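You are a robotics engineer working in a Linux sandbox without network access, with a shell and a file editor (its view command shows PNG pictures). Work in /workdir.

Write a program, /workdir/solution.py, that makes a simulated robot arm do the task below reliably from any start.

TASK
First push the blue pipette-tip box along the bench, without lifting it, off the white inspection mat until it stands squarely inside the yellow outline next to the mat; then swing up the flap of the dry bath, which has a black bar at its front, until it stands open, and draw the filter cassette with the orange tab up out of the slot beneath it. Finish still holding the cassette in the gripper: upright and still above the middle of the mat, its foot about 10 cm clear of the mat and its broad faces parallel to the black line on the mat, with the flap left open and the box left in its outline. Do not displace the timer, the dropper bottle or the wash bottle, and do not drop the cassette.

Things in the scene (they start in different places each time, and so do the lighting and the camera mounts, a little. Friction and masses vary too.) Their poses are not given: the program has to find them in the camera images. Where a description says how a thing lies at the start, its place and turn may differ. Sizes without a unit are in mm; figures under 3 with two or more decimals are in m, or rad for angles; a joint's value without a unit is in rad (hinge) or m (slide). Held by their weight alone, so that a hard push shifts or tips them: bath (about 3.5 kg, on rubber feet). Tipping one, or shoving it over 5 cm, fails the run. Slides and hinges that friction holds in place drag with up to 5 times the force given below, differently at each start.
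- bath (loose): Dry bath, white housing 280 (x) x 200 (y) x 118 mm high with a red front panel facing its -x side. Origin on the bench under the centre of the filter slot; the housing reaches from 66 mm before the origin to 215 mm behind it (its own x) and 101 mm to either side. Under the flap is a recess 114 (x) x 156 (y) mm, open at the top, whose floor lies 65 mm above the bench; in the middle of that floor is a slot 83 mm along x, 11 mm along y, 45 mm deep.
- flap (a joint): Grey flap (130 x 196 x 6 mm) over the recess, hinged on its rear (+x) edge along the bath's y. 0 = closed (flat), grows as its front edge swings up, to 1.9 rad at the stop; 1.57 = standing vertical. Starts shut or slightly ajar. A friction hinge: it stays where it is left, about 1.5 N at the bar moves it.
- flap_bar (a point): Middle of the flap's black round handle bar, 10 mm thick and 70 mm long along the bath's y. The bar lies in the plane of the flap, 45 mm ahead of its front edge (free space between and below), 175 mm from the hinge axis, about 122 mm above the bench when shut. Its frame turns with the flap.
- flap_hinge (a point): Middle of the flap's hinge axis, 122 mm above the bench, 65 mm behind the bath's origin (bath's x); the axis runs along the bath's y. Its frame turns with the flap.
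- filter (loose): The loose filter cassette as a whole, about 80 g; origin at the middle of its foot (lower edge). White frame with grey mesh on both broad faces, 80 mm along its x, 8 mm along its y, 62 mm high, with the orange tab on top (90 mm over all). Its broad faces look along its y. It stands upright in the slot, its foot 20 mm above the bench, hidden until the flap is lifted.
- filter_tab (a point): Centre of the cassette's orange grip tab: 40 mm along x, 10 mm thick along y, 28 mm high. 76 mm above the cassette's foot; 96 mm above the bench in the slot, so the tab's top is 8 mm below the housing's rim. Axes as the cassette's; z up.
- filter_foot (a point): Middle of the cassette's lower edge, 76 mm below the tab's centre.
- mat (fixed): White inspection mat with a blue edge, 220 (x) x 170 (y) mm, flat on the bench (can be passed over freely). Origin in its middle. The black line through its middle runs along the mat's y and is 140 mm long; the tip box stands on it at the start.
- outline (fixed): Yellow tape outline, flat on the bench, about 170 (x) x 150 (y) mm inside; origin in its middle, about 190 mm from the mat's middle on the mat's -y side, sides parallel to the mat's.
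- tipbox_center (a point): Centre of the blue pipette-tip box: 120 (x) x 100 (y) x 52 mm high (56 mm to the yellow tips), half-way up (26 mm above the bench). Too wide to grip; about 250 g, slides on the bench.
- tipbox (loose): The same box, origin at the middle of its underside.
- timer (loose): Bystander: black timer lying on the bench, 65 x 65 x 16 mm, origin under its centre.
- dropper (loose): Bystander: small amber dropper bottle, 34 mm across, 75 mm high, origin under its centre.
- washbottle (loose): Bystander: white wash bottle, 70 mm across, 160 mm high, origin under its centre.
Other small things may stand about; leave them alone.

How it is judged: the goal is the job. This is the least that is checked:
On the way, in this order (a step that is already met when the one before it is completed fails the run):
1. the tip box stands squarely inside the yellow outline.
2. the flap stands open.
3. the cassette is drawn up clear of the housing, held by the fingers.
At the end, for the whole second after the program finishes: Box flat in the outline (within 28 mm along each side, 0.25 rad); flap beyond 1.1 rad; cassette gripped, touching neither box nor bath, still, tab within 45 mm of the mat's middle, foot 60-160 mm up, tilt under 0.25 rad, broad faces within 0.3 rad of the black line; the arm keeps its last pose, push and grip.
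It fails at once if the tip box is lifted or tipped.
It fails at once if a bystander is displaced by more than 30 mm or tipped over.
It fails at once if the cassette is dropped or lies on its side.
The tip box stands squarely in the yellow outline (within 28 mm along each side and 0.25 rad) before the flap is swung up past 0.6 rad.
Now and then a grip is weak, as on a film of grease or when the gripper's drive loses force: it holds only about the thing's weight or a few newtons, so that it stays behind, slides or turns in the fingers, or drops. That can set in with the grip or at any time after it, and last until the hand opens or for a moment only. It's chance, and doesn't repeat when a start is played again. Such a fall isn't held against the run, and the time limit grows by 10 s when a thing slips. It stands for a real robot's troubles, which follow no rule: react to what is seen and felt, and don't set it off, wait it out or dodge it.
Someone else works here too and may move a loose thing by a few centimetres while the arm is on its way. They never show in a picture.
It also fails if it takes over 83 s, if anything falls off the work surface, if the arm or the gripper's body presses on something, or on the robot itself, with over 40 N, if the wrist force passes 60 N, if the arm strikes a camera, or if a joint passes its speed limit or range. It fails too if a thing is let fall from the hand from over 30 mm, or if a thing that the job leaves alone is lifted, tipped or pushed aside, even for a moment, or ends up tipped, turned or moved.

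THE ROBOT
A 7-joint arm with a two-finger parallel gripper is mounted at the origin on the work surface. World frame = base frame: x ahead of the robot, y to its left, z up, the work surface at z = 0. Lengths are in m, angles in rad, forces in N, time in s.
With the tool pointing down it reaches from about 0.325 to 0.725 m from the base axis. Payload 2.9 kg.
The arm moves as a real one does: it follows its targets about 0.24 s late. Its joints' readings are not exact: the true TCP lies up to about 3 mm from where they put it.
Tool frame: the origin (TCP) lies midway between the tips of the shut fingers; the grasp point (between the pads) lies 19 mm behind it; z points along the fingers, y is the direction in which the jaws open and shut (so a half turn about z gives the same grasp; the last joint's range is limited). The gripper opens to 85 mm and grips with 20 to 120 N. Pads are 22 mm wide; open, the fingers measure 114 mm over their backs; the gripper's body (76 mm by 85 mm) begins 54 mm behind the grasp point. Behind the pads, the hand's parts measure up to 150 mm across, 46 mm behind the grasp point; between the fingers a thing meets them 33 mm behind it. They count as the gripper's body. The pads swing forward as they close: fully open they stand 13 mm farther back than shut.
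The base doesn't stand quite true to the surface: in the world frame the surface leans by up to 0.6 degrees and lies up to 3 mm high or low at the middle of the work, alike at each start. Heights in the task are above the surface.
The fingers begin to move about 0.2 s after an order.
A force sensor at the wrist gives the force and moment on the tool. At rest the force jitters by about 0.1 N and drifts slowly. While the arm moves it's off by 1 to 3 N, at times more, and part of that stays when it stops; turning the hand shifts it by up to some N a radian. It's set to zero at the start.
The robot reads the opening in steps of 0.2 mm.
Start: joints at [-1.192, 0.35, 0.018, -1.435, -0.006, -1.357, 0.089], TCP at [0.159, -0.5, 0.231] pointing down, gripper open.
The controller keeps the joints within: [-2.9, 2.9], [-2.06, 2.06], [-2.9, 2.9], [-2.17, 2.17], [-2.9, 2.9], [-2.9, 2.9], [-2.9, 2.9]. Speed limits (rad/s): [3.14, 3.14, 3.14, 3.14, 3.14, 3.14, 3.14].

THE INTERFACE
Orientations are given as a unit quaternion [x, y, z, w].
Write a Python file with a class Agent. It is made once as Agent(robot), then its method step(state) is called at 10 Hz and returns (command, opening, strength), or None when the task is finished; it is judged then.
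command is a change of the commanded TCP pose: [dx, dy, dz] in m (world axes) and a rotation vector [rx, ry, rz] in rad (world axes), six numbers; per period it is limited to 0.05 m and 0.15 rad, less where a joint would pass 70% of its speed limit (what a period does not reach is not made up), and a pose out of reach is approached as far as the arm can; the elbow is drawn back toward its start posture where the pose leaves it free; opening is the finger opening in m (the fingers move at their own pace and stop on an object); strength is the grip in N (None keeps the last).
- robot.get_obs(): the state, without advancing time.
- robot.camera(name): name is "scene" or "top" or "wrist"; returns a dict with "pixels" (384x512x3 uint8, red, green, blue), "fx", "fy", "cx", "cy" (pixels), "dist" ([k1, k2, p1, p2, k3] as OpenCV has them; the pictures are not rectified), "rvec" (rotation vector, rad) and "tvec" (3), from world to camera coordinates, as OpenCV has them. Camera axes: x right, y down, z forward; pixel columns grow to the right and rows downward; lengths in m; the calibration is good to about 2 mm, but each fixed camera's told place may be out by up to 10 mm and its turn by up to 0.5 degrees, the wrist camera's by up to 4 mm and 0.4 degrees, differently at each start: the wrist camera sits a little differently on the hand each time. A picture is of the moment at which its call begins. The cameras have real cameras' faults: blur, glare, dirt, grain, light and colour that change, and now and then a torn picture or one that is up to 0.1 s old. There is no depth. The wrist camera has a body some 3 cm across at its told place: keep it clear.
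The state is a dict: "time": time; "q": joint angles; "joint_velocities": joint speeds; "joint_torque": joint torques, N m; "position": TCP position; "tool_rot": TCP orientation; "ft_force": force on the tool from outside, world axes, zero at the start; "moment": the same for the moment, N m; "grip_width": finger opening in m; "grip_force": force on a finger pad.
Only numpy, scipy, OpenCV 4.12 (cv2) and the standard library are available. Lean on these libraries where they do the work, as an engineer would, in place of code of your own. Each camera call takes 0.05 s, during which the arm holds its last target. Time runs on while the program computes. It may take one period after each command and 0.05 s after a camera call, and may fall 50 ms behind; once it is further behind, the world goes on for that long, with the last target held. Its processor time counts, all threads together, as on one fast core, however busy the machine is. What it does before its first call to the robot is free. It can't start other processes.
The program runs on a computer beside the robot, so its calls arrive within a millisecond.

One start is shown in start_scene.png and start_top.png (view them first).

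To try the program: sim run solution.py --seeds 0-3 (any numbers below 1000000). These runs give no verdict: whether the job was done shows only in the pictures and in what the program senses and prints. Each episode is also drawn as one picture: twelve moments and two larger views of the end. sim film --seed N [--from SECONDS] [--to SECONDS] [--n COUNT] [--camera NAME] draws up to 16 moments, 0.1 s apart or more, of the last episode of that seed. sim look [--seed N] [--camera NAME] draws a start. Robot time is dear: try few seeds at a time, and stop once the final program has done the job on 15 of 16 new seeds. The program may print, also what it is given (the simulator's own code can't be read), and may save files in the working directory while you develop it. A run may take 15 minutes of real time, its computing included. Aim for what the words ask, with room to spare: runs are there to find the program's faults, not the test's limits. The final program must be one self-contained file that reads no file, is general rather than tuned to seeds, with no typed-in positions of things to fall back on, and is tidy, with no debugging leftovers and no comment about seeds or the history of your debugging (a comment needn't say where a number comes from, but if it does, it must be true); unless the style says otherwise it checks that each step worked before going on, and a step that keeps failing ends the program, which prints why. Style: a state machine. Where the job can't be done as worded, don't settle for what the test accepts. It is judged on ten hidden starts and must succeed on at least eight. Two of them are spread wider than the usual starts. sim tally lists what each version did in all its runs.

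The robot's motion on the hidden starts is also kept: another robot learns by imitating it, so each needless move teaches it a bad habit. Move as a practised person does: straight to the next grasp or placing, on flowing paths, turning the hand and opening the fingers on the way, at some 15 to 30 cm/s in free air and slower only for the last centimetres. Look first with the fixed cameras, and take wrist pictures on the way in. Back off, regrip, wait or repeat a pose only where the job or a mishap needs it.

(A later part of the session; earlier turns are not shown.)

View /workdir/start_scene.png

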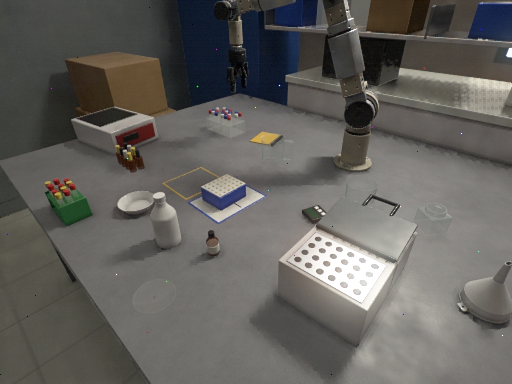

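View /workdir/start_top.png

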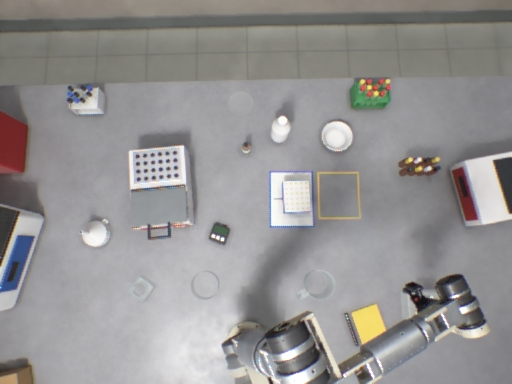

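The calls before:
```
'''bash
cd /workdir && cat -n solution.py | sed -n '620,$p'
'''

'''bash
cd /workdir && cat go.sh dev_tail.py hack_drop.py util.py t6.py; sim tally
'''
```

```text
   620	            yield
   621	        yield from self.halt(0.001 * UP)
   622	
   623	    def wait(self, seconds):
   624	        self.speed, until = 0.0, self.time + seconds
   625	        while self.time < until - 0.01:
   626	            yield
   627	
   628	    def grip_is_weak(self):
   629	        return self.grip_force < 0.6 * LIGHT_GRIP
   630	
   631	    def halt(self, offset=0.0):
   632	        """Drop the rest of the path and stay where the hand is, or at a small offset from there."""
   633	        self.pose = np.r_[self.position + offset, self.pose[3:]]
   634	        yield from self.wait(0.2)
   635	
   636	
   637	# ---------------------------------------------------------------------------------------------------- planning
   638	
   639	PUSH_HEIGHT, PUSH_SPEED = 0.028, 0.13
   640	LEAN = 0.33
   641	Stance = namedtuple("Stance", "side lean shift opening gap")
   642	
   643	
   644	def push_pose(box, stance, gap=0.0):
   645	    """The hand with both fingers `gap` from one side of the box (side 0 is its +y side), the camera over the box."""
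   646	    frame = box + stance.side * np.pi / 2 * UP
   647	    back = (BOX_HALF[1 - stance.side % 2] + gap + PAD_HALF / np.cos(stance.lean)
   648	            + (BOX_HEIGHT - PUSH_HEIGHT) * np.tan(stance.lean))
   649	    azimuth = frame[2] - np.pi / 2
   650	    return hand_pose(to_world(frame, [stance.shift, back, PUSH_HEIGHT]), azimuth, stance.lean, azimuth)
   651	
   652	
   653	def clearance(poses, opening, bath, flap, bottles):
   654	    """The least level distance from the hand, in any of the poses, to the bath with its flap and to the bottles."""
   655	    points = np.vstack([rotation_of(pose).apply(hand_points(opening)) + pose[:3] for pose in poses])
   656	    edge, bar = on_flap(flap, FLAP_LENGTH), on_flap(flap, BAR_RADIUS + 0.005)
   657	    blocks = ((BATH_X, BATH_HALF_Y, BATH_TOP), (sorted((edge[0], HINGE[0])), BATH_HALF_Y, edge[2]),
   658	              (sorted((bar[0], edge[0])), 0.040, bar[2]))
   659	    gaps = [distance_outside(bath, xs, half_y, points[points[:, 2] < top + 0.010]) for xs, half_y, top in blocks]
   660	    for spot, radius, height in bottles:
   661	        gaps.append(np.linalg.norm((points[points[:, 2] < height + 0.006] - spot)[:, :2], axis=1) - radius)
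   662	    return np.concatenate(gaps).min(initial=1.0)
   663	
   664	
   665	def choose_stance(box, goal, bath, flap, bottles):
   666	    """How to stand behind the box: upright and centred if there is room, else leaning over it or set aside."""
   667	    way = to_local(box, goal * FLAT)
   668	    side = int(np.rint(wrap(np.arctan2(way[1], way[0]) + np.pi / 2) / (np.pi / 2)))
   669	    best = None
   670	    for lean, shift, opening, gap in itertools.product(
   671	            (0.0, 0.12, 0.24, 0.36), (0.0, -0.010, 0.010), (0.050, 0.034, 0.070), (0.016, 0.009)):
   672	        stance = Stance(side, lean, shift, opening, gap)
   673	        cost = 0.02 * lean + 0.5 * abs(shift) + 0.2 * abs(opening - 0.050) + 1.2 * (0.016 - gap)
   674	        if best and cost >= best[0]:
   675	            continue
   676	        poses = [push_pose(box, stance, gap)] + [push_pose(box + k * (goal - box), stance) for k in (0.4, 0.7, 1.0)]
   677	        room = clearance(poses, opening, bath, flap, bottles)
   678	        cost += max(0.0, 0.025 - room) + 2 * max(0.0, 0.012 - room)
   679	        if not best or cost < best[0]:
   680	            best = cost, stance
   681	    return best[1]
   682	
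   683	
   684	def tab_pose(point, yaw):
   685	    """The hand on an upright tab. Its lean keeps the wrist camera away from the open flap."""
   686	    return hand_pose(point + 0.002 * UP, yaw, LEAN, yaw + np.pi, GRASP_DEPTH)
   687	
   688	
   689	def handiest(pose_at, azimuth, present):
   690	    """Of an azimuth and its half turns, the nearest to the present pose's that the arm can take comfortably."""
   691	
   692	    def effort(option):
   693	        pose = pose_at(option)
   694	        return abs(option - present[3]) + 200 * abs(reach_shortfall(pose)) + 20 * (abs(last_joint(pose)) > LAST_JOINT_ROOM)
   695	
   696	    return min(azimuth + np.pi * np.arange(-2, 3), key=effort)
   697	
   698	
   699	Pinch = namedtuple("Pinch", "lean camera_turn")
   700	
   701	
   702	def pinch_pose(place, rest, pinch, upright=False):
   703	    """The hand on the tab of a cassette that rests at a place, or that it has swung upright there.
   704	
   705	    A flat cassette is pinched by the tab's edges, with the pads' corners on the bench; any other by the tab's faces.
   706	    """
   707	    c, s = np.cos(pinch.lean), np.sin(pinch.lean)
   708	    tip = np.array([0.002 - PAD_HALF * c, 0.0, PAD_HALF * s - rest.height] if rest.flat else [-0.012 * s, 0, -0.012 * c])
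   709	    swing, height = (rest.swing, TAB_OVER_FOOT) if upright else (0.0, rest.height)
   710	    point = to_world(place, Rotation.from_euler("y", -swing).apply(tip) + height * UP)
   711	    return hand_pose(point, place[2] + pinch.camera_turn, pinch.lean - swing, place[2])
   712	
   713	
   714	def choose_pinch(place, rest, opening, mat, obstacles):
   715	    """The pinch, and the place on the mat to stand the cassette, that suit the reach and the room; None if none do."""
   716	
   717	    def trouble(pose):
   718	        if abs(last_joint(pose)) > LAST_JOINT_ROOM - 0.1:
   719	            return np.inf
   720	        body = hand_points(opening)
   721	        lowest = (rotation_of(pose).apply(body[body[:, 2] < -0.05]) + pose[:3])[:, 2].min()
   722	        room = min(lowest, clearance([pose], opening, *obstacles))
   723	        return abs(reach_shortfall(pose)) + 2 * max(0.0, 0.015 - room)
   724	
   725	    best = 0.040, None
   726	    for lean, half_turns in itertools.product((0.8, 1.0, 0.55, 0.3, 0.1), (-1, 0, 1)):
   727	        pinch = Pinch(lean, half_turns * np.pi)
   728	        picking = trouble(pinch_pose(place, rest, pinch)) + 0.01 * abs(lean - rest.swing / 2)
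   729	        for turn in np.arange(-3.0, 3.1, 0.3):
   730	            stand, cost = mat * FLAT + (place[2] + turn) * UP, picking + 0.003 * abs(turn)
   731	            if cost < best[0] and rest.swing - lean < 1.5:
   732	                cost += trouble(pinch_pose(stand, rest, pinch, True))
   733	                best = min(best, (cost, (pinch, stand)), key=lambda option: option[0])
   734	    return best[1]
   735	
   736	
   737	# ----------------------------------------------------------------------------------------------- state machine
   738	
   739	TRAVEL_HEIGHT = 0.23
   740	BAR_OPENING, BAR_PLAY, TAB_OPENING, TAB_PLAY, EMPTY = 0.034, 0.014, 0.040, 0.020, 0.005
   741	FLAP_GOAL, FLAP_PUSHABLE = 1.76, 0.65
   742	CARRY_HEIGHT, FOOT_CLEARANCE = 0.240, 0.100
   743	SWING_SPEED, CARRY_SPEED = 0.17, 0.22
   744	BUMP_FORCE, JAM_FORCE = 12.0, 32.0
   745	MAX_TRIES = 4
   746	
   747	
   748	class GiveUp(Exception):
   749	    """A step keeps failing."""
   750	
   751	
   752	class Agent:
   753	    def __init__(self, robot):
   754	        self.robot = robot
   755	        self.arm = None
   756	        self.tries = Counter()
   757	        self.mount = None
   758	        self.camera_offset = np.zeros(3)
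   759	        self.bar_side = 0
   760	        self.tab_height = TAB_IN_SLOT
   761	        self.program = self.run()
   762	
   763	    def step(self, state):
   764	        if self.arm is None:
   765	            self.arm = Arm(state)
   766	        else:
   767	            self.arm.period = np.clip(state["time"] - self.arm.time, 0.1, 0.15)
   768	            self.arm.read(state)
   769	        if next(self.program, "finished") == "finished":
   770	            return None
   771	        return self.arm.command(self.robot.get_obs()["time"])
   772	
   773	    def run(self):
   774	        state = self.survey
   775	        try:
   776	            while state is not None:
   777	                print(f"{self.arm.time:5.1f} s  {state.__name__}")
   778	                state = yield from state()
   779	        except GiveUp as reason:
   780	            print(f"Stopped in {state.__name__}: {reason}")
   781	
   782	    def retry(self, state, reason):
   783	        """The state to go back to after a failed check, unless that has happened too often."""
   784	        self.tries[state.__name__] += 1
   785	        if self.tries[state.__name__] >= MAX_TRIES:
   786	            raise GiveUp(reason)
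   787	        print(f"         {reason}; trying again")
   788	        return state
   789	
   790	    # Sensing
   791	
   792	    def fixed_view(self, name, count=1):
   793	        return View([self.robot.camera(name) for _ in range(count)])
   794	
   795	    def wrist_view(self, tool_frame=False):
   796	        """A wrist picture with the camera's place put right and the fingers masked.
   797	
   798	        A picture may be old, so the hand's pose is taken from the picture's own, through the camera's mount.
   799	        """
   800	        view = View([self.robot.camera("wrist")])
   801	        camera = Rotation.from_matrix(view.rotation.T)
   802	        if self.mount is None:
   803	            self.mount = self.arm.rotation.inv().apply(view.eye - self.arm.position), camera.inv() * self.arm.rotation
   804	        rotation = camera * self.mount[1]
   805	        position = view.eye - rotation.apply(self.mount[0])
   806	        view.eye += rotation.apply(self.camera_offset)
   807	        links = lattice((0.0, 0.012), (-0.10, 0.08), (-0.045, -0.070))
   808	        for corners in (finger_corners(self.arm.width, 1), finger_corners(self.arm.width, -1), links):
   809	            view.hide(rotation.apply(corners) + position)
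   810	        if tool_frame:
   811	            view.move_to_frame(position, rotation)
   812	        return view
   813	
   814	    def calibrate_wrist_camera(self):
   815	        """Find how far the camera sits from its told place, from where the pads show."""
   816	        view = self.wrist_view(tool_frame=True)
   817	        view.hidden[:] = 0
   818	        fit = view.fit(pads_model(self.arm.width), np.zeros(3), 0.005, 0.0, 0.001)
   819	        if fit.score > 0.5:
   820	            self.camera_offset -= np.clip(fit.place, -0.004, 0.004)
   821	
   822	    def sight_mat(self, view):
   823	        """Update the mat; things that only the fixed cameras have seen so far move with it."""
   824	        if view.visible_share(MAT, self.mat.place) > 0.6:
   825	            fit = view.fit(MAT, self.mat.place, 0.025 if self.mat.sightings < 2 else 0.008, 0.0)
   826	            if fit.score > 0.35:
   827	                before = self.mat.place
   828	                self.mat.update(fit.place)
   829	                for track in (self.box, self.bath):
   830	                    if not track.sightings:
   831	                        track.place = track.place + self.mat.place - before
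   832	
   833	    def sight_box(self, view):
   834	        if view.visible_share(box_model(UP), self.box.place) < 0.55:
   835	            return
   836	        fit = view.fit_box(self.box.place, 0.006, 0.08)
   837	        if fit.score > 0.45 and alike(fit.place, self.box.place):
   838	            fit = view.fit_box(fit.place, 0.042, 0.0)       # it may still be whole rows of tips away
   839	        else:
   840	            fit = view.fit_box(self.box.place, 0.054, 0.3)
   841	        if fit.score > 0.25 and fit.seen > 0.55:
   842	            self.box.update(view.fit_box(fit.place, 0.0, 0.03).place)
   843	
   844	    def box_from_afar(self):
   845	        """Look for the box with the scene camera, for when the wrist camera can't make it out."""
   846	        fit = self.fixed_view("scene").fit_box(self.box.place + self.scene_error(), 0.06, 0.4)
   847	        if fit.score > 0.35:
   848	            self.box = Track(fit.place - self.scene_error())
   849	        return fit.score > 0.35
   850	
   851	    def scene_error(self):
   852	        return (self.mat_in_scene - self.mat.place) * FLAT
   853	
   854	    def bath_from_afar(self):
   855	        """Look whether the bath has been moved; the scene camera also sees its yaw better than the wrist camera."""
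   856	        fit = self.fixed_view("scene").fit(BATH, self.bath_in_scene, 0.060, 0.3, 0.006)
   857	        moved = fit.score > 0.4 and not alike(fit.place, self.bath_in_scene, 0.8)
   858	        if moved:
   859	            self.bath, self.bath_in_scene = Track(fit.place - self.scene_error()), fit.place
   860	        return moved
   861	
   862	    def sight_bar(self, view):
   863	        """Update the bath's position from its wells, hinge and handle."""
   864	        handle = handle_probes(self.flap)
   865	        model = make_model("dark", 0.003, WELLS + [HINGE_ROD] + handle)
   866	        if view.visible_share(model, self.bath.place) < 0.15:
   867	            return
   868	        fit = view.fit(model, self.bath.place, 0.054, 0.0, 0.003)
   869	        check = view.fit(make_model("dark", 0.003, handle), fit.place, 0.006, 0.0, 0.003)
   870	        seen = fit.score > 0.35 and check.score > 0.3 and check.seen > 0.5
   871	        surprising = not alike(fit.place, self.bath.place, 2.0)
   872	        if not (surprising and fit.seen > 0.2 and self.bath_from_afar()) and seen:
   873	            self.bath.update(fit.place)
   874	
   875	    def sight_tab(self, view):
   876	        """Update the upright tab's position; returns whether it shows."""
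   877	        fit = view.fit(tab_model(self.tab_height), self.tab.place, 0.054, 0.0, 0.003)
   878	        if fit.score < 0.45 or fit.seen < 0.7:
   879	            return False
   880	        if self.tab_height == TAB_IN_SLOT and not alike(fit.place, self.tab.place, 2.0) and self.bath_from_afar():
   881	            self.tab = Track(fit.place * FLAT + self.bath.place * UP)
   882	        else:
   883	            self.tab.update(fit.place)
   884	        return True
   885	
   886	    def watch_grip(self):
   887	        """Update how far the tab has slid down in the fingers (sag), and how far it has turned or shifted (stray)."""
   888	        view = self.wrist_view(tool_frame=True)
   889	        well_held = rotation_of(hand_pose(np.zeros(3), 0.0, LEAN, np.pi)).inv()
   890	        view.move_to_frame(-GRASP_DEPTH * UP, well_held)
   891	        front, length = view.held_tab()
   892	        self.fronts.append(front)
   893	        self.stray = abs(np.median(self.fronts[-3:]) - np.median(self.fronts[:3]))
   894	        self.sags.append(self.sag if np.isnan(length) else (view.eye[2] - TAB_HALF[2]) * (TAB_SEEN_LENGTH / length - 1))
   895	        self.sag = np.clip(min(self.sags[-3:]), 0.0, 0.030)
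   896	        if self.sag > 0.010 or self.arm.grip_is_weak():
   897	            self.arm.strength = FIRM_GRIP
   898	
   899	    # Plans
   900	
   901	    @property
   902	    def goal(self):
   903	        return compose(self.mat.place, self.outline_on_mat)
   904	
   905	    def layout(self):
   906	        return [relative(self.mat.place, track.place) for track in (self.box, self.bath)]
< truncated lines 288-414 >
...[3])
  1034	        poses = [shifted(arm.pose, 0.012 * back + 0.02 * UP), within_reach(shifted(arm.pose, 0.035 * back + 0.12 * UP))]
  1035	        for _ in arm.follow(lambda: poses, end_speed=FREE_SPEED):
  1036	            if self.box.sightings < 2:
  1037	                self.sight_box(self.wrist_view())
  1038	            yield
  1039	        if not self.box.sightings and not self.box_from_afar():
  1040	            yield from arm.wait(0.3)
  1041	            if not self.box_from_afar():
  1042	                raise GiveUp("the box can't be seen after the push")
  1043	        error = relative(self.goal, self.box.place)
  1044	        print(f"         the box is off by {error[0] * 1e3:.0f} mm, {error[1] * 1e3:.0f} mm and {error[2]:.2f} rad")
  1045	        if np.abs(error[:2]).max() > 0.020 or abs(error[2]) > 0.17:
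  1046	            return self.retry(self.reach_box, "the box doesn't stand squarely in the outline")
  1047	        return self.reach_bar
  1048	
  1049	    def reach_bar(self):
  1050	        """Cross to the bath and come down astride the flap's bar."""
  1051	        arm, start = self.arm, self.arm.pose
  1052	        self.bath_from_afar()
  1053	        bar = to_world(self.bath.place, on_flap(self.flap, BAR_RADIUS))
  1054	        near = np.linalg.norm((bar - start[:3])[:2]) < 0.15
  1055	        if not self.bar_side:
  1056	            self.bar_side = -1 if last_joint(hand_pose(bar, self.bath.place[2] - np.pi / 2)) < LAST_JOINT_ROOM else 1
  1057	
  1058	        def route():
  1059	            grasp = self.bar_pose(self.flap)
  1060	            height = max(start[2], grasp[2] + 0.08) if near else max(TRAVEL_HEIGHT, grasp[2] + 0.14)
  1061	            first = at_height(start + (0.0 if near else 0.1) * (grasp - start), height)
  1062	            return [within_reach(first), within_reach(at_height(advanced(grasp, -0.06), height)),
  1063	                    advanced(grasp, -0.06), grasp]
  1064	
  1065	        def sight(left):
  1066	            if left < 0.32 and arm.position[2] > bar[2] + 0.005:
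  1067	                self.sight_bar(self.wrist_view())
  1068	
  1069	        arm.opening, arm.strength = BAR_OPENING, LIGHT_GRIP
  1070	        trouble = yield from self.descend(route, lambda: self.bath, sight, bar[2] + 0.015, 0.035)
  1071	        return self.retry(self.find_flap, trouble) if trouble else self.grip_bar
  1072	
  1073	    def grip_bar(self):
  1074	        arm = self.arm
  1075	        self.calm = arm.force
  1076	        if not (yield from arm.close_fingers(0.010, LIGHT_GRIP)):
  1077	            return self.retry(self.find_flap, "the fingers missed the bar")
  1078	        return self.swing_flap
  1079	
  1080	    def swing_flap(self):
  1081	        """Carry the bar round the hinge, giving way to forces across the arc.
  1082	
  1083	        Once the flap is steep enough to be pushed, the fingers leave the bar some play, so nothing can bind.
  1084	        """
  1085	        arm, bath = self.arm, self.bath.place
  1086	        poses = [self.bar_pose(angle) for angle in np.linspace(self.flap, FLAP_GOAL, 12)[1:]]
  1087	        give = np.zeros(3)
  1088	
  1089	        def angle_of(position):
  1090	            bar = to_local(bath, position - arm.rotation.apply(UP) * GRASP_DEPTH) - HINGE
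  1091	            return np.arctan2(bar[2], -bar[0])
  1092	
  1093	        for _ in arm.follow(lambda: [shifted(pose, give) for pose in poses], SWING_SPEED):
  1094	            angle = angle_of(arm.position)
  1095	            tangent = yaw_matrix(bath[2]) @ [np.sin(angle), 0.0, np.cos(angle)]
  1096	            force = arm.force - self.calm
  1097	            across = force - tangent * (force @ tangent)
  1098	            size = np.linalg.norm(across)
  1099	            give += across / max(size, 1e-6) * np.clip(0.00015 * (size - 5.0), 0.0, 0.002)
  1100	            if arm.width < EMPTY or np.linalg.norm(force) > JAM_FORCE:
  1101	                yield from arm.halt()
  1102	                return self.retry(self.find_flap, "the bar slipped out" if arm.width < EMPTY else "the flap binds")
  1103	            if angle_of(arm.pose[:3]) > FLAP_PUSHABLE:
  1104	                arm.opening = BAR_PLAY
  1105	            yield
  1106	        arm.opening, self.flap = TAB_OPENING, FLAP_GOAL - 0.04
  1107	        yield
  1108	        self.tab = Track(self.bath.place)
  1109	        if not any(self.sight_tab(self.wrist_view()) for _ in range(2)):
  1110	            return self.retry(self.find_flap, "the tab doesn't show behind the flap")
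  1111	        return self.reach_tab
  1112	
  1113	    def find_flap(self):
  1114	        """After a mishap at the bar: let go, draw back, and measure the flap's angle afresh."""
  1115	        arm = self.arm
  1116	        arm.touching = False
  1117	        if arm.opening < BAR_OPENING:
  1118	            yield from arm.open_fingers(BAR_OPENING)
  1119	        yield from arm.go(within_reach(advanced(arm.pose, -0.05)))
  1120	        yield from arm.wait(0.2)
  1121	        self.bath_from_afar()
  1122	        evidence = (self.fixed_view("scene").flap_evidence(self.bath_in_scene, 0.0, 1.9)
  1123	                    + self.wrist_view().flap_evidence(self.bath.place, 0.0, 1.9))
  1124	        self.flap = FLAP_ANGLES[evidence.argmax()]
  1125	        print(f"         the flap stands at {self.flap:.2f} rad")
  1126	        self.tab = Track(self.bath.place)
  1127	        return self.reach_tab if self.flap > FLAP_GOAL - 0.12 and evidence.max() > 0.7 else self.reach_bar
  1128	
  1129	    def reach_tab(self):
  1130	        """Come down astride the upright tab; from the bar, slip off it first and turn in front of the open flap."""
  1131	        arm, start = self.arm, self.arm.pose
  1132	        arm.opening, arm.touching = TAB_OPENING, False
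  1133	        at_bar = abs(start[3] - self.tab.place[2]) > 1.0 and self.tab_height == TAB_IN_SLOT
  1134	
  1135	        def route():
  1136	            grasp = self.grasp_pose()
  1137	            if not at_bar:
  1138	                height = max(start[2], 0.14 if abs(start[3] - grasp[3]) < 0.3 else 0.19)
  1139	                return [at_height(start, height), at_height(grasp, height), at_height(grasp, 0.13), grasp]
  1140	            front = shifted(grasp, -0.025 * heading(grasp[3]))
  1141	            clear = advanced(start, -max(0.340 - start[2], 0.01))
  1142	            turning = at_height(front, clear[2])
  1143	            turning[3] = 0.25 * start[3] + 0.75 * grasp[3]
  1144	            return [clear, turning, at_height(front, 0.23), at_height(grasp, 0.15), grasp]
  1145	
  1146	        def sight(left):
  1147	            if left < 0.24 and arm.position[2] > self.tab_height + 0.018:
  1148	                self.sight_tab(self.wrist_view())
  1149	
  1150	        trouble = yield from self.descend(route, lambda: self.tab, sight, self.tab_height + 0.030, 0.035)
  1151	        if trouble or not self.tab.sightings:
  1152	            return self.retry(self.reach_tab, trouble or "the tab doesn't show")
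  1153	        return self.grip_tab
  1154	
  1155	    def grip_tab(self):
  1156	        self.fronts, self.sags, self.sag, self.stray = [], [0.0, 0.0], 0.0, 0.0
  1157	        if (yield from self.arm.close_fingers(2 * TAB_HALF[1], GRIP)):
  1158	            return self.carry
  1159	        yield from self.arm.open_fingers(TAB_OPENING)
  1160	        return self.retry(self.reach_tab, "the fingers missed the tab")
  1161	
  1162	    def carry(self):
  1163	        """Draw the cassette straight up, then take it past the flap to the mat, turning it on the way."""
  1164	        arm, grasp, slot = self.arm, self.arm.pose, self.tab.place
  1165	        azimuth = handiest(self.show_pose, self.mat.place[2] + np.pi / 2, grasp)
  1166	        way = to_local(slot, self.mat.place * FLAT)
  1167	        aside = tab_pose(to_world(slot, [min(0.0, 0.6 * way[0]), 0.6 * way[1], CARRY_HEIGHT]),
  1168	                         0.4 * grasp[3] + 0.6 * azimuth)
  1169	        over_rim = [at_height(grasp, aside[2] + 0.01), aside] if self.tab_height == TAB_IN_SLOT else []
  1170	        for _ in arm.follow(lambda: [at_height(grasp, 0.15), *over_rim, self.show_pose(azimuth)], CARRY_SPEED):
  1171	            if arm.width < EMPTY:
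  1172	                return self.retry(self.find_cassette, "the cassette slipped out of the fingers")
  1173	            if arm.grip_is_weak() and arm.position[2] < grasp[2] + 0.015:
  1174	                yield from arm.halt()
  1175	                return self.retry(self.regrip, "the grip gave way")
  1176	            self.watch_grip()
  1177	            yield
  1178	        return self.hold
  1179	
  1180	    def hold(self):
  1181	        """Let the arm settle, and make sure that the cassette hangs as it was gripped, in a sound grip."""
  1182	        arm = self.arm
  1183	        for _ in range(3):
  1184	            self.watch_grip()
  1185	            yield
  1186	            if arm.width < EMPTY:
  1187	                return self.retry(self.find_cassette, "the cassette slipped out of the fingers")
  1188	        if arm.grip_is_weak() or self.sag > 0.015 or self.stray > 0.0025:
  1189	            self.stands_at(self.mat.place * FLAT + arm.pose[3] * UP)
  1190	            return self.retry(self.regrip, "the cassette is working loose")
  1191	        print(f"{arm.time:5.1f} s  done: holding the cassette over the mat")
  1192	        return None
  1193	
  1194	    def regrip(self):
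  1195	        """Stand the cassette down, in its slot or on the mat, and ease the fingers for a fresh hold."""
  1196	        arm, grasp = self.arm, self.grasp_pose()
  1197	        calm = arm.force
  1198	        for _ in arm.follow(lambda: [grasp], slow=0.035):
  1199	            if arm.width < EMPTY:
  1200	                return self.retry(self.find_cassette, "the cassette slipped out of the fingers")
  1201	            if (arm.force - calm)[2] > 5.0 and arm.position[2] < grasp[2] + 0.030:
  1202	                arm.opening = TAB_PLAY
  1203	            yield
  1204	        yield from arm.open_fingers(TAB_PLAY)
  1205	        return self.grip_tab
  1206	
  1207	    def find_cassette(self):
  1208	        """Find the lost cassette: still where it stood, or on the bench below where it fell."""
  1209	        arm = self.arm
  1210	        arm.opening, arm.touching = 0.070, False
  1211	        yield from arm.halt()
  1212	        yield from arm.wait(0.3)
  1213	        if np.linalg.norm((arm.position - self.tab.place)[:2]) < 0.06:
  1214	            self.tab = Track(self.tab.place)
  1215	            if any(self.sight_tab(self.wrist_view()) for _ in range(2)):
  1216	                return self.reach_tab
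  1217	
  1218	        fell_at, azimuth = arm.position * FLAT, arm.pose[3]
  1219	        above = hand_pose(fell_at + 0.28 * UP - 0.09 * heading(azimuth), azimuth, LEAN, azimuth + np.pi)
  1220	        aside = 0.13 * heading(azimuth + np.pi / 2)
  1221	        looks = sorted((shifted(above, aside), shifted(above, -aside)), key=lambda pose: abs(reach_shortfall(pose)))
  1222	        for look in (None, *looks):
  1223	            if look is not None:
  1224	                yield from arm.go(at_height(arm.pose, look[2]), within_reach(look))
  1225	                yield from arm.wait(0.4)
  1226	            found = self.wrist_view().find_fallen(fell_at)
  1227	            if found:
  1228	                place, self.rest = found
  1229	                print(f"         the cassette rests {self.rest.name}")
  1230	                if self.rest.swing == 0.0:
  1231	                    self.stands_at(place)
  1232	                    return self.reach_tab
  1233	                self.fallen = Track(place * FLAT + wrap(place[2]) * UP)
  1234	                return self.reach_fallen
  1235	        raise GiveUp("the cassette is neither upright in its slot nor to be seen on the bench")
  1236	
  1237	    def reach_fallen(self):
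  1238	        """Come down at a slant astride the fallen cassette's tab."""
  1239	        arm, start, rest = self.arm, self.arm.pose, self.rest
  1240	        arm.opening = 0.060 if rest.flat else TAB_OPENING
  1241	        obstacles = self.bath.place, self.flap, [*self.bottles(), (self.box.place * FLAT, 0.070, BOX_HEIGHT)]
  1242	        plan = choose_pinch(self.fallen.place, rest, arm.opening, self.mat.place, obstacles)
  1243	        if plan is None:
  1244	            raise GiveUp("the hand can't get at the fallen cassette where it rests")
  1245	        self.pinch, self.stand = plan
  1246	
  1247	        def route():
  1248	            grasp = shifted(pinch_pose(self.fallen.place, rest, self.pinch), 0.008 * rest.flat * UP)
  1249	            height = max(start[2], 0.24)
  1250	            return [at_height(start, height), within_reach(at_height(grasp, height)), at_height(grasp, 0.12), grasp]
  1251	
  1252	        def sight(left):
  1253	            if rest.flat and left < 0.15:
  1254	                fit = self.wrist_view().fit(FACES[rest, 1][0], self.fallen.place, 0.012, 0.0, 0.003)
  1255	                if fit.score > 0.5 and fit.seen > 0.9:
  1256	                    self.fallen.update(fit.place)
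  1257	
  1258	        trouble = yield from self.descend(route, lambda: self.fallen, sight, rest.height + 0.030, 0.030)
  1259	        if trouble:
  1260	            return self.retry(self.reach_fallen, trouble)
  1261	        if rest.flat:
  1262	            yield from arm.touch_down()
  1263	        return self.right_fallen
  1264	
  1265	    def right_fallen(self):
  1266	        """Pinch the tab, swing the cassette upright and stand it on the mat, where it can be gripped as usual."""
  1267	        arm, rest, opening = self.arm, self.rest, self.arm.opening
  1268	        thickness = 2 * TAB_HALF[0 if rest.flat else 1]
  1269	        if not (yield from arm.close_fingers(thickness, FIRM_GRIP)):
  1270	            yield from arm.open_fingers(opening)
  1271	            yield from arm.go(at_height(arm.pose, 0.15))
  1272	            return self.retry(self.find_cassette, "the fingers missed the fallen cassette's tab")
  1273	        start, end = arm.pose, shifted(pinch_pose(self.stand, rest, self.pinch, True), 0.010 * UP)
  1274	        poses = [at_height(start, 0.13), within_reach(np.r_[start[:2], CARRY_HEIGHT, start[3], 0.0, 0.0]),
  1275	                 within_reach(np.r_[end[:2], CARRY_HEIGHT, end[3], 0.0, 0.0]), at_height(end, 0.15), end]
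  1276	        for _ in arm.follow(lambda: poses, CARRY_SPEED, slow=0.02):
  1277	            if arm.width < thickness - 0.005:
  1278	                return self.retry(self.find_cassette, "the cassette slipped out of the fingers")
  1279	            yield
  1280	        yield from arm.touch_down()
  1281	        yield from arm.open_fingers(opening)
  1282	        yield from arm.go(at_height(arm.pose, 0.15), end_speed=CARRY_SPEED)
  1283	        self.stands_at(self.stand + rest.flat * np.pi / 2 * UP)
  1284	        return self.reach_tab
```

```text
#!/bin/bash
cd /workdir; rm -f data/run_*.pkl; cat solution.py ${2:-} dev_tail.py > dev.py; sim run dev.py --seeds $1 > go.out
python3 - <<'P'
import re,os
t=open('go.out').read(); print(re.sub(r' *PID \d+\n','',t))
for s,p in re.findall(r'seed (\d+): (?!drawn).*?PID (\d+)',t,re.S):
    if os.path.exists(f'data/run_{p}.pkl'): os.replace(f'data/run_{p}.pkl',f'data/ep_{s}.pkl')
P


import pickle as _pk, os as _os
_Agent = Agent
class _Rec:
    def __init__(s, r): s.r=r; s.pics=[]
    def get_obs(s): return s.r.get_obs()
    def camera(s, n):
        st=s.r.get_obs(); c=s.r.camera(n); s.pics.append((n,st,c)); return c
class Agent(_Agent):
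    def __init__(s, robot):
        s._rec=_Rec(robot); s._log=[]; super().__init__(s._rec)
    def step(s, st):
        try: out=super().step(st)
        except Exception:
            import traceback; print(traceback.format_exc()); out=None
        g=lambda n: (getattr(s,n).place.copy(),getattr(s,n).sightings) if hasattr(s,n) else None
        s._log.append(dict(st=st,pose=s.arm.pose.copy(),op=s.arm.opening,trim=s.arm._trim.copy(),mat=g('mat'),box=g('box'),bath=g('bath'),tab=g('tab'),flap=getattr(s,'flap',None),npics=len(s._rec.pics),stance=tuple(getattr(s,'stance',())),co=s.camera_offset,slip=(getattr(s,'sag',0),getattr(s,'twist',0))))
        if len(s._log)%10==0 or out is None:
            with open(f'/workdir/data/run_{_os.getpid()}.pkl','ab') as f:
                a,b=getattr(s,'_done',(0,0)); _pk.dump((s._log[a:],s._rec.pics[b:]),f); s._done=(len(s._log),len(s._rec.pics))
        if len(s._log)==1: print('PID',_os.getpid())
        return out

_A0=Agent
class Agent(_A0):
    def step(s,st):
        out=super().step(st)
        if out and hasattr(s,'sag') and not hasattr(s,'dropped') and np.linalg.norm(s.arm.position[:2]-s.mat.place[:2])<0.07:
            s.dropped=st['time']
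        if out and hasattr(s,'dropped') and st['time']<s.dropped+0.15: out=(out[0],0.013,out[2])
        return out
import numpy as np, pickle, glob, cv2
from scipy.spatial.transform import Rotation as R
def load(n): return pickle.load(open(glob.glob(f'/workdir/data/cap_{n}_*.pkl')[0],'rb'))
def proj(c,P):
    K=np.array([[c['fx'],0,c['cx']],[0,c['fy'],c['cy']],[0,0,1]])
    return cv2.projectPoints(np.asarray(P,float).reshape(-1,3),c['rvec'],c['tvec'],K,c['dist'])[0].reshape(-1,2)
def ortho(c,z,x0=0.2,x1=0.9,y0=-0.45,y1=0.65,res=0.002):
    xs=np.arange(x1,x0,-res); ys=np.arange(y1,y0,-res)
    X,Y=np.meshgrid(xs,ys,indexing='ij')
    uv=proj(c,np.stack([X,Y,0*X+z],-1)).reshape(*X.shape,2).astype(np.float32)
    return cv2.remap(c['pixels'],uv[...,0],uv[...,1],cv2.INTER_CUBIC)[...,::-1]
def grid(ims,n):
    ims=list(ims)
    while len(ims)%n: ims.append(ims[0]*0)
    return np.vstack([np.hstack(ims[i:i+n]) for i in range(0,len(ims),n)])
np.set_printoptions(precision=3,suppress=True,linewidth=250)
def ep(s):
    L=[];P=[]
    with open(f'/workdir/data/ep_{s}.pkl','rb') as f:
        while True:
            try: a,b=pickle.load(f)
            except Exception: break
            L+=a;P+=b
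    return L,P
def show(s,t0=0,t1=99,keys=('mat','box','bath','tab')):
    L,_=ep(s)
    for l in L:
        st=l['st']
        if t0<=st['time']<=t1: print('%5.2f'%st['time'],l['pose'][:4],st['position'],'F',st['ft_force'].round(1),'w %.1f %.0f'%(st['grip_width']*1e3,st['grip_force']),*[f"{k} {l[k][0]} {l[k][1]}" for k in keys if l[k]])
def sheet(s,t0=0,t1=99,n=12,cam='wrist',out='m.png',cols=4):
    _,P=ep(s); P=[p for p in P if p[0]==cam and t0<=p[1]['time']<=t1]
    P=[P[i] for i in sorted(set(np.linspace(0,len(P)-1,n).round().astype(int)))]
    ims=[]
    for _,st,c in P:
        im=np.ascontiguousarray(c['pixels'][...,::-1]); cv2.putText(im,'%s: %.2f'%(s,st['time']),(5,20),0,.6,(0,0,255),2); ims.append(im)
    cv2.imwrite(out,grid(ims,cols))
def ends(seeds,out='m.png'):
    ims=[]
    for s in seeds:
        f=sorted(glob.glob(f'/workdir/pics/film_*_{s}.png'),key=lambda f:int(f.split('_')[1]))[-1]
        im=cv2.resize(cv2.imread(f)[675:],None,fx=.75,fy=.75,interpolation=cv2.INTER_AREA); cv2.putText(im,str(s),(10,50),0,1,(0,0,255),2); ims.append(im)
    cv2.imwrite(out,grid(ims,2))
from t4 import *
import time
for s in (1,4,6,7,2):
  L,P=ep(s)
  for n,st,c in P[-6:]:
    if n=='top' or st['grip_width']>.005 and st['grip_width']<.02: continue
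    v=wv(st,c,L[-1]['co']) if n=='wrist' else View([c])
    t=time.time(); p=v.find_fallen(L[-1]['mat'][0]); print(s,n,st['time'],p,round(time.time()-t,2))
    if p is not None: t=time.time(); print('    ',choose_pinch(p[0]*FLAT+wrap(p[0][2])*UP,p[1],.06,L[-1]['mat'][0],(L[-1]['bath'][0],1.72,[(L[-1]['box'][0]*FLAT,.07,.052)])),time.time()-t)
  for n,st,c in P:
    if n=='wrist' and .27<st['position'][2]<.29 and st['grip_width']<.03 and st['time']<14: print('  top of swing',wv(st,c,L[-1]['co']).fit(tab_model(.096),L[40]['bath'][0],.054,0,.003),L[-1]['tab'][0])
for s in range(36):
    d=load(s); V=[View(d['top']),View(d['scene'][:1])]
    mats=find_in_both(V,MAT,0.5); baths=find_in_both(V,BATH,1.1); mat=mats[0].place
    box=compose(mat,relative(mats[1].place,V[1].fit_box(mats[1].place,.048,.5).place))
    print(s,[(to_local(box,b[0])[:2],b[1]) for b in find_bottles(V[0],box,baths[0].place,compose(mat,OUTLINE_ON_MAT)) if b[1]>.015],tuple(choose_stance(box,compose(mat,OUTLINE_ON_MAT),baths[0].place,.1,find_bottles(V[0],box,baths[0].place,compose(mat,OUTLINE_ON_MAT)))))
version 1, cap.py: 14 runs, on seeds 0-13; peak wrist force 0 N, highest fall 0 mm, largest shift of a thing to be left alone 0 mm
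version 2, ex1.py: 1 runs, on seeds 0; peak wrist force 1 N, highest fall 0 mm, largest shift of a thing to be left alone 0 mm
version 3, cap.py: 36 runs, on seeds 0-35; peak wrist force 0 N, highest fall 0 mm, largest shift of a thing to be left alone 0 mm
version 4, dev.py: 7 runs, on seeds 0,5,11,13-14,18,24; peak wrist force 17 N, highest fall 0 mm, largest shift of a thing to be left alone 3 mm
version 5, dev.py: 3 runs, on seeds 1-3; peak wrist force 25 N, highest fall 95 mm, largest shift of a thing to be left alone 0 mm
version 6, dev.py: 4 runs, on seeds 1,4,6-7; peak wrist force 13 N, highest fall 117 mm, largest shift of a thing to be left alone 1 mm
The program as it stands hasn't run.
```

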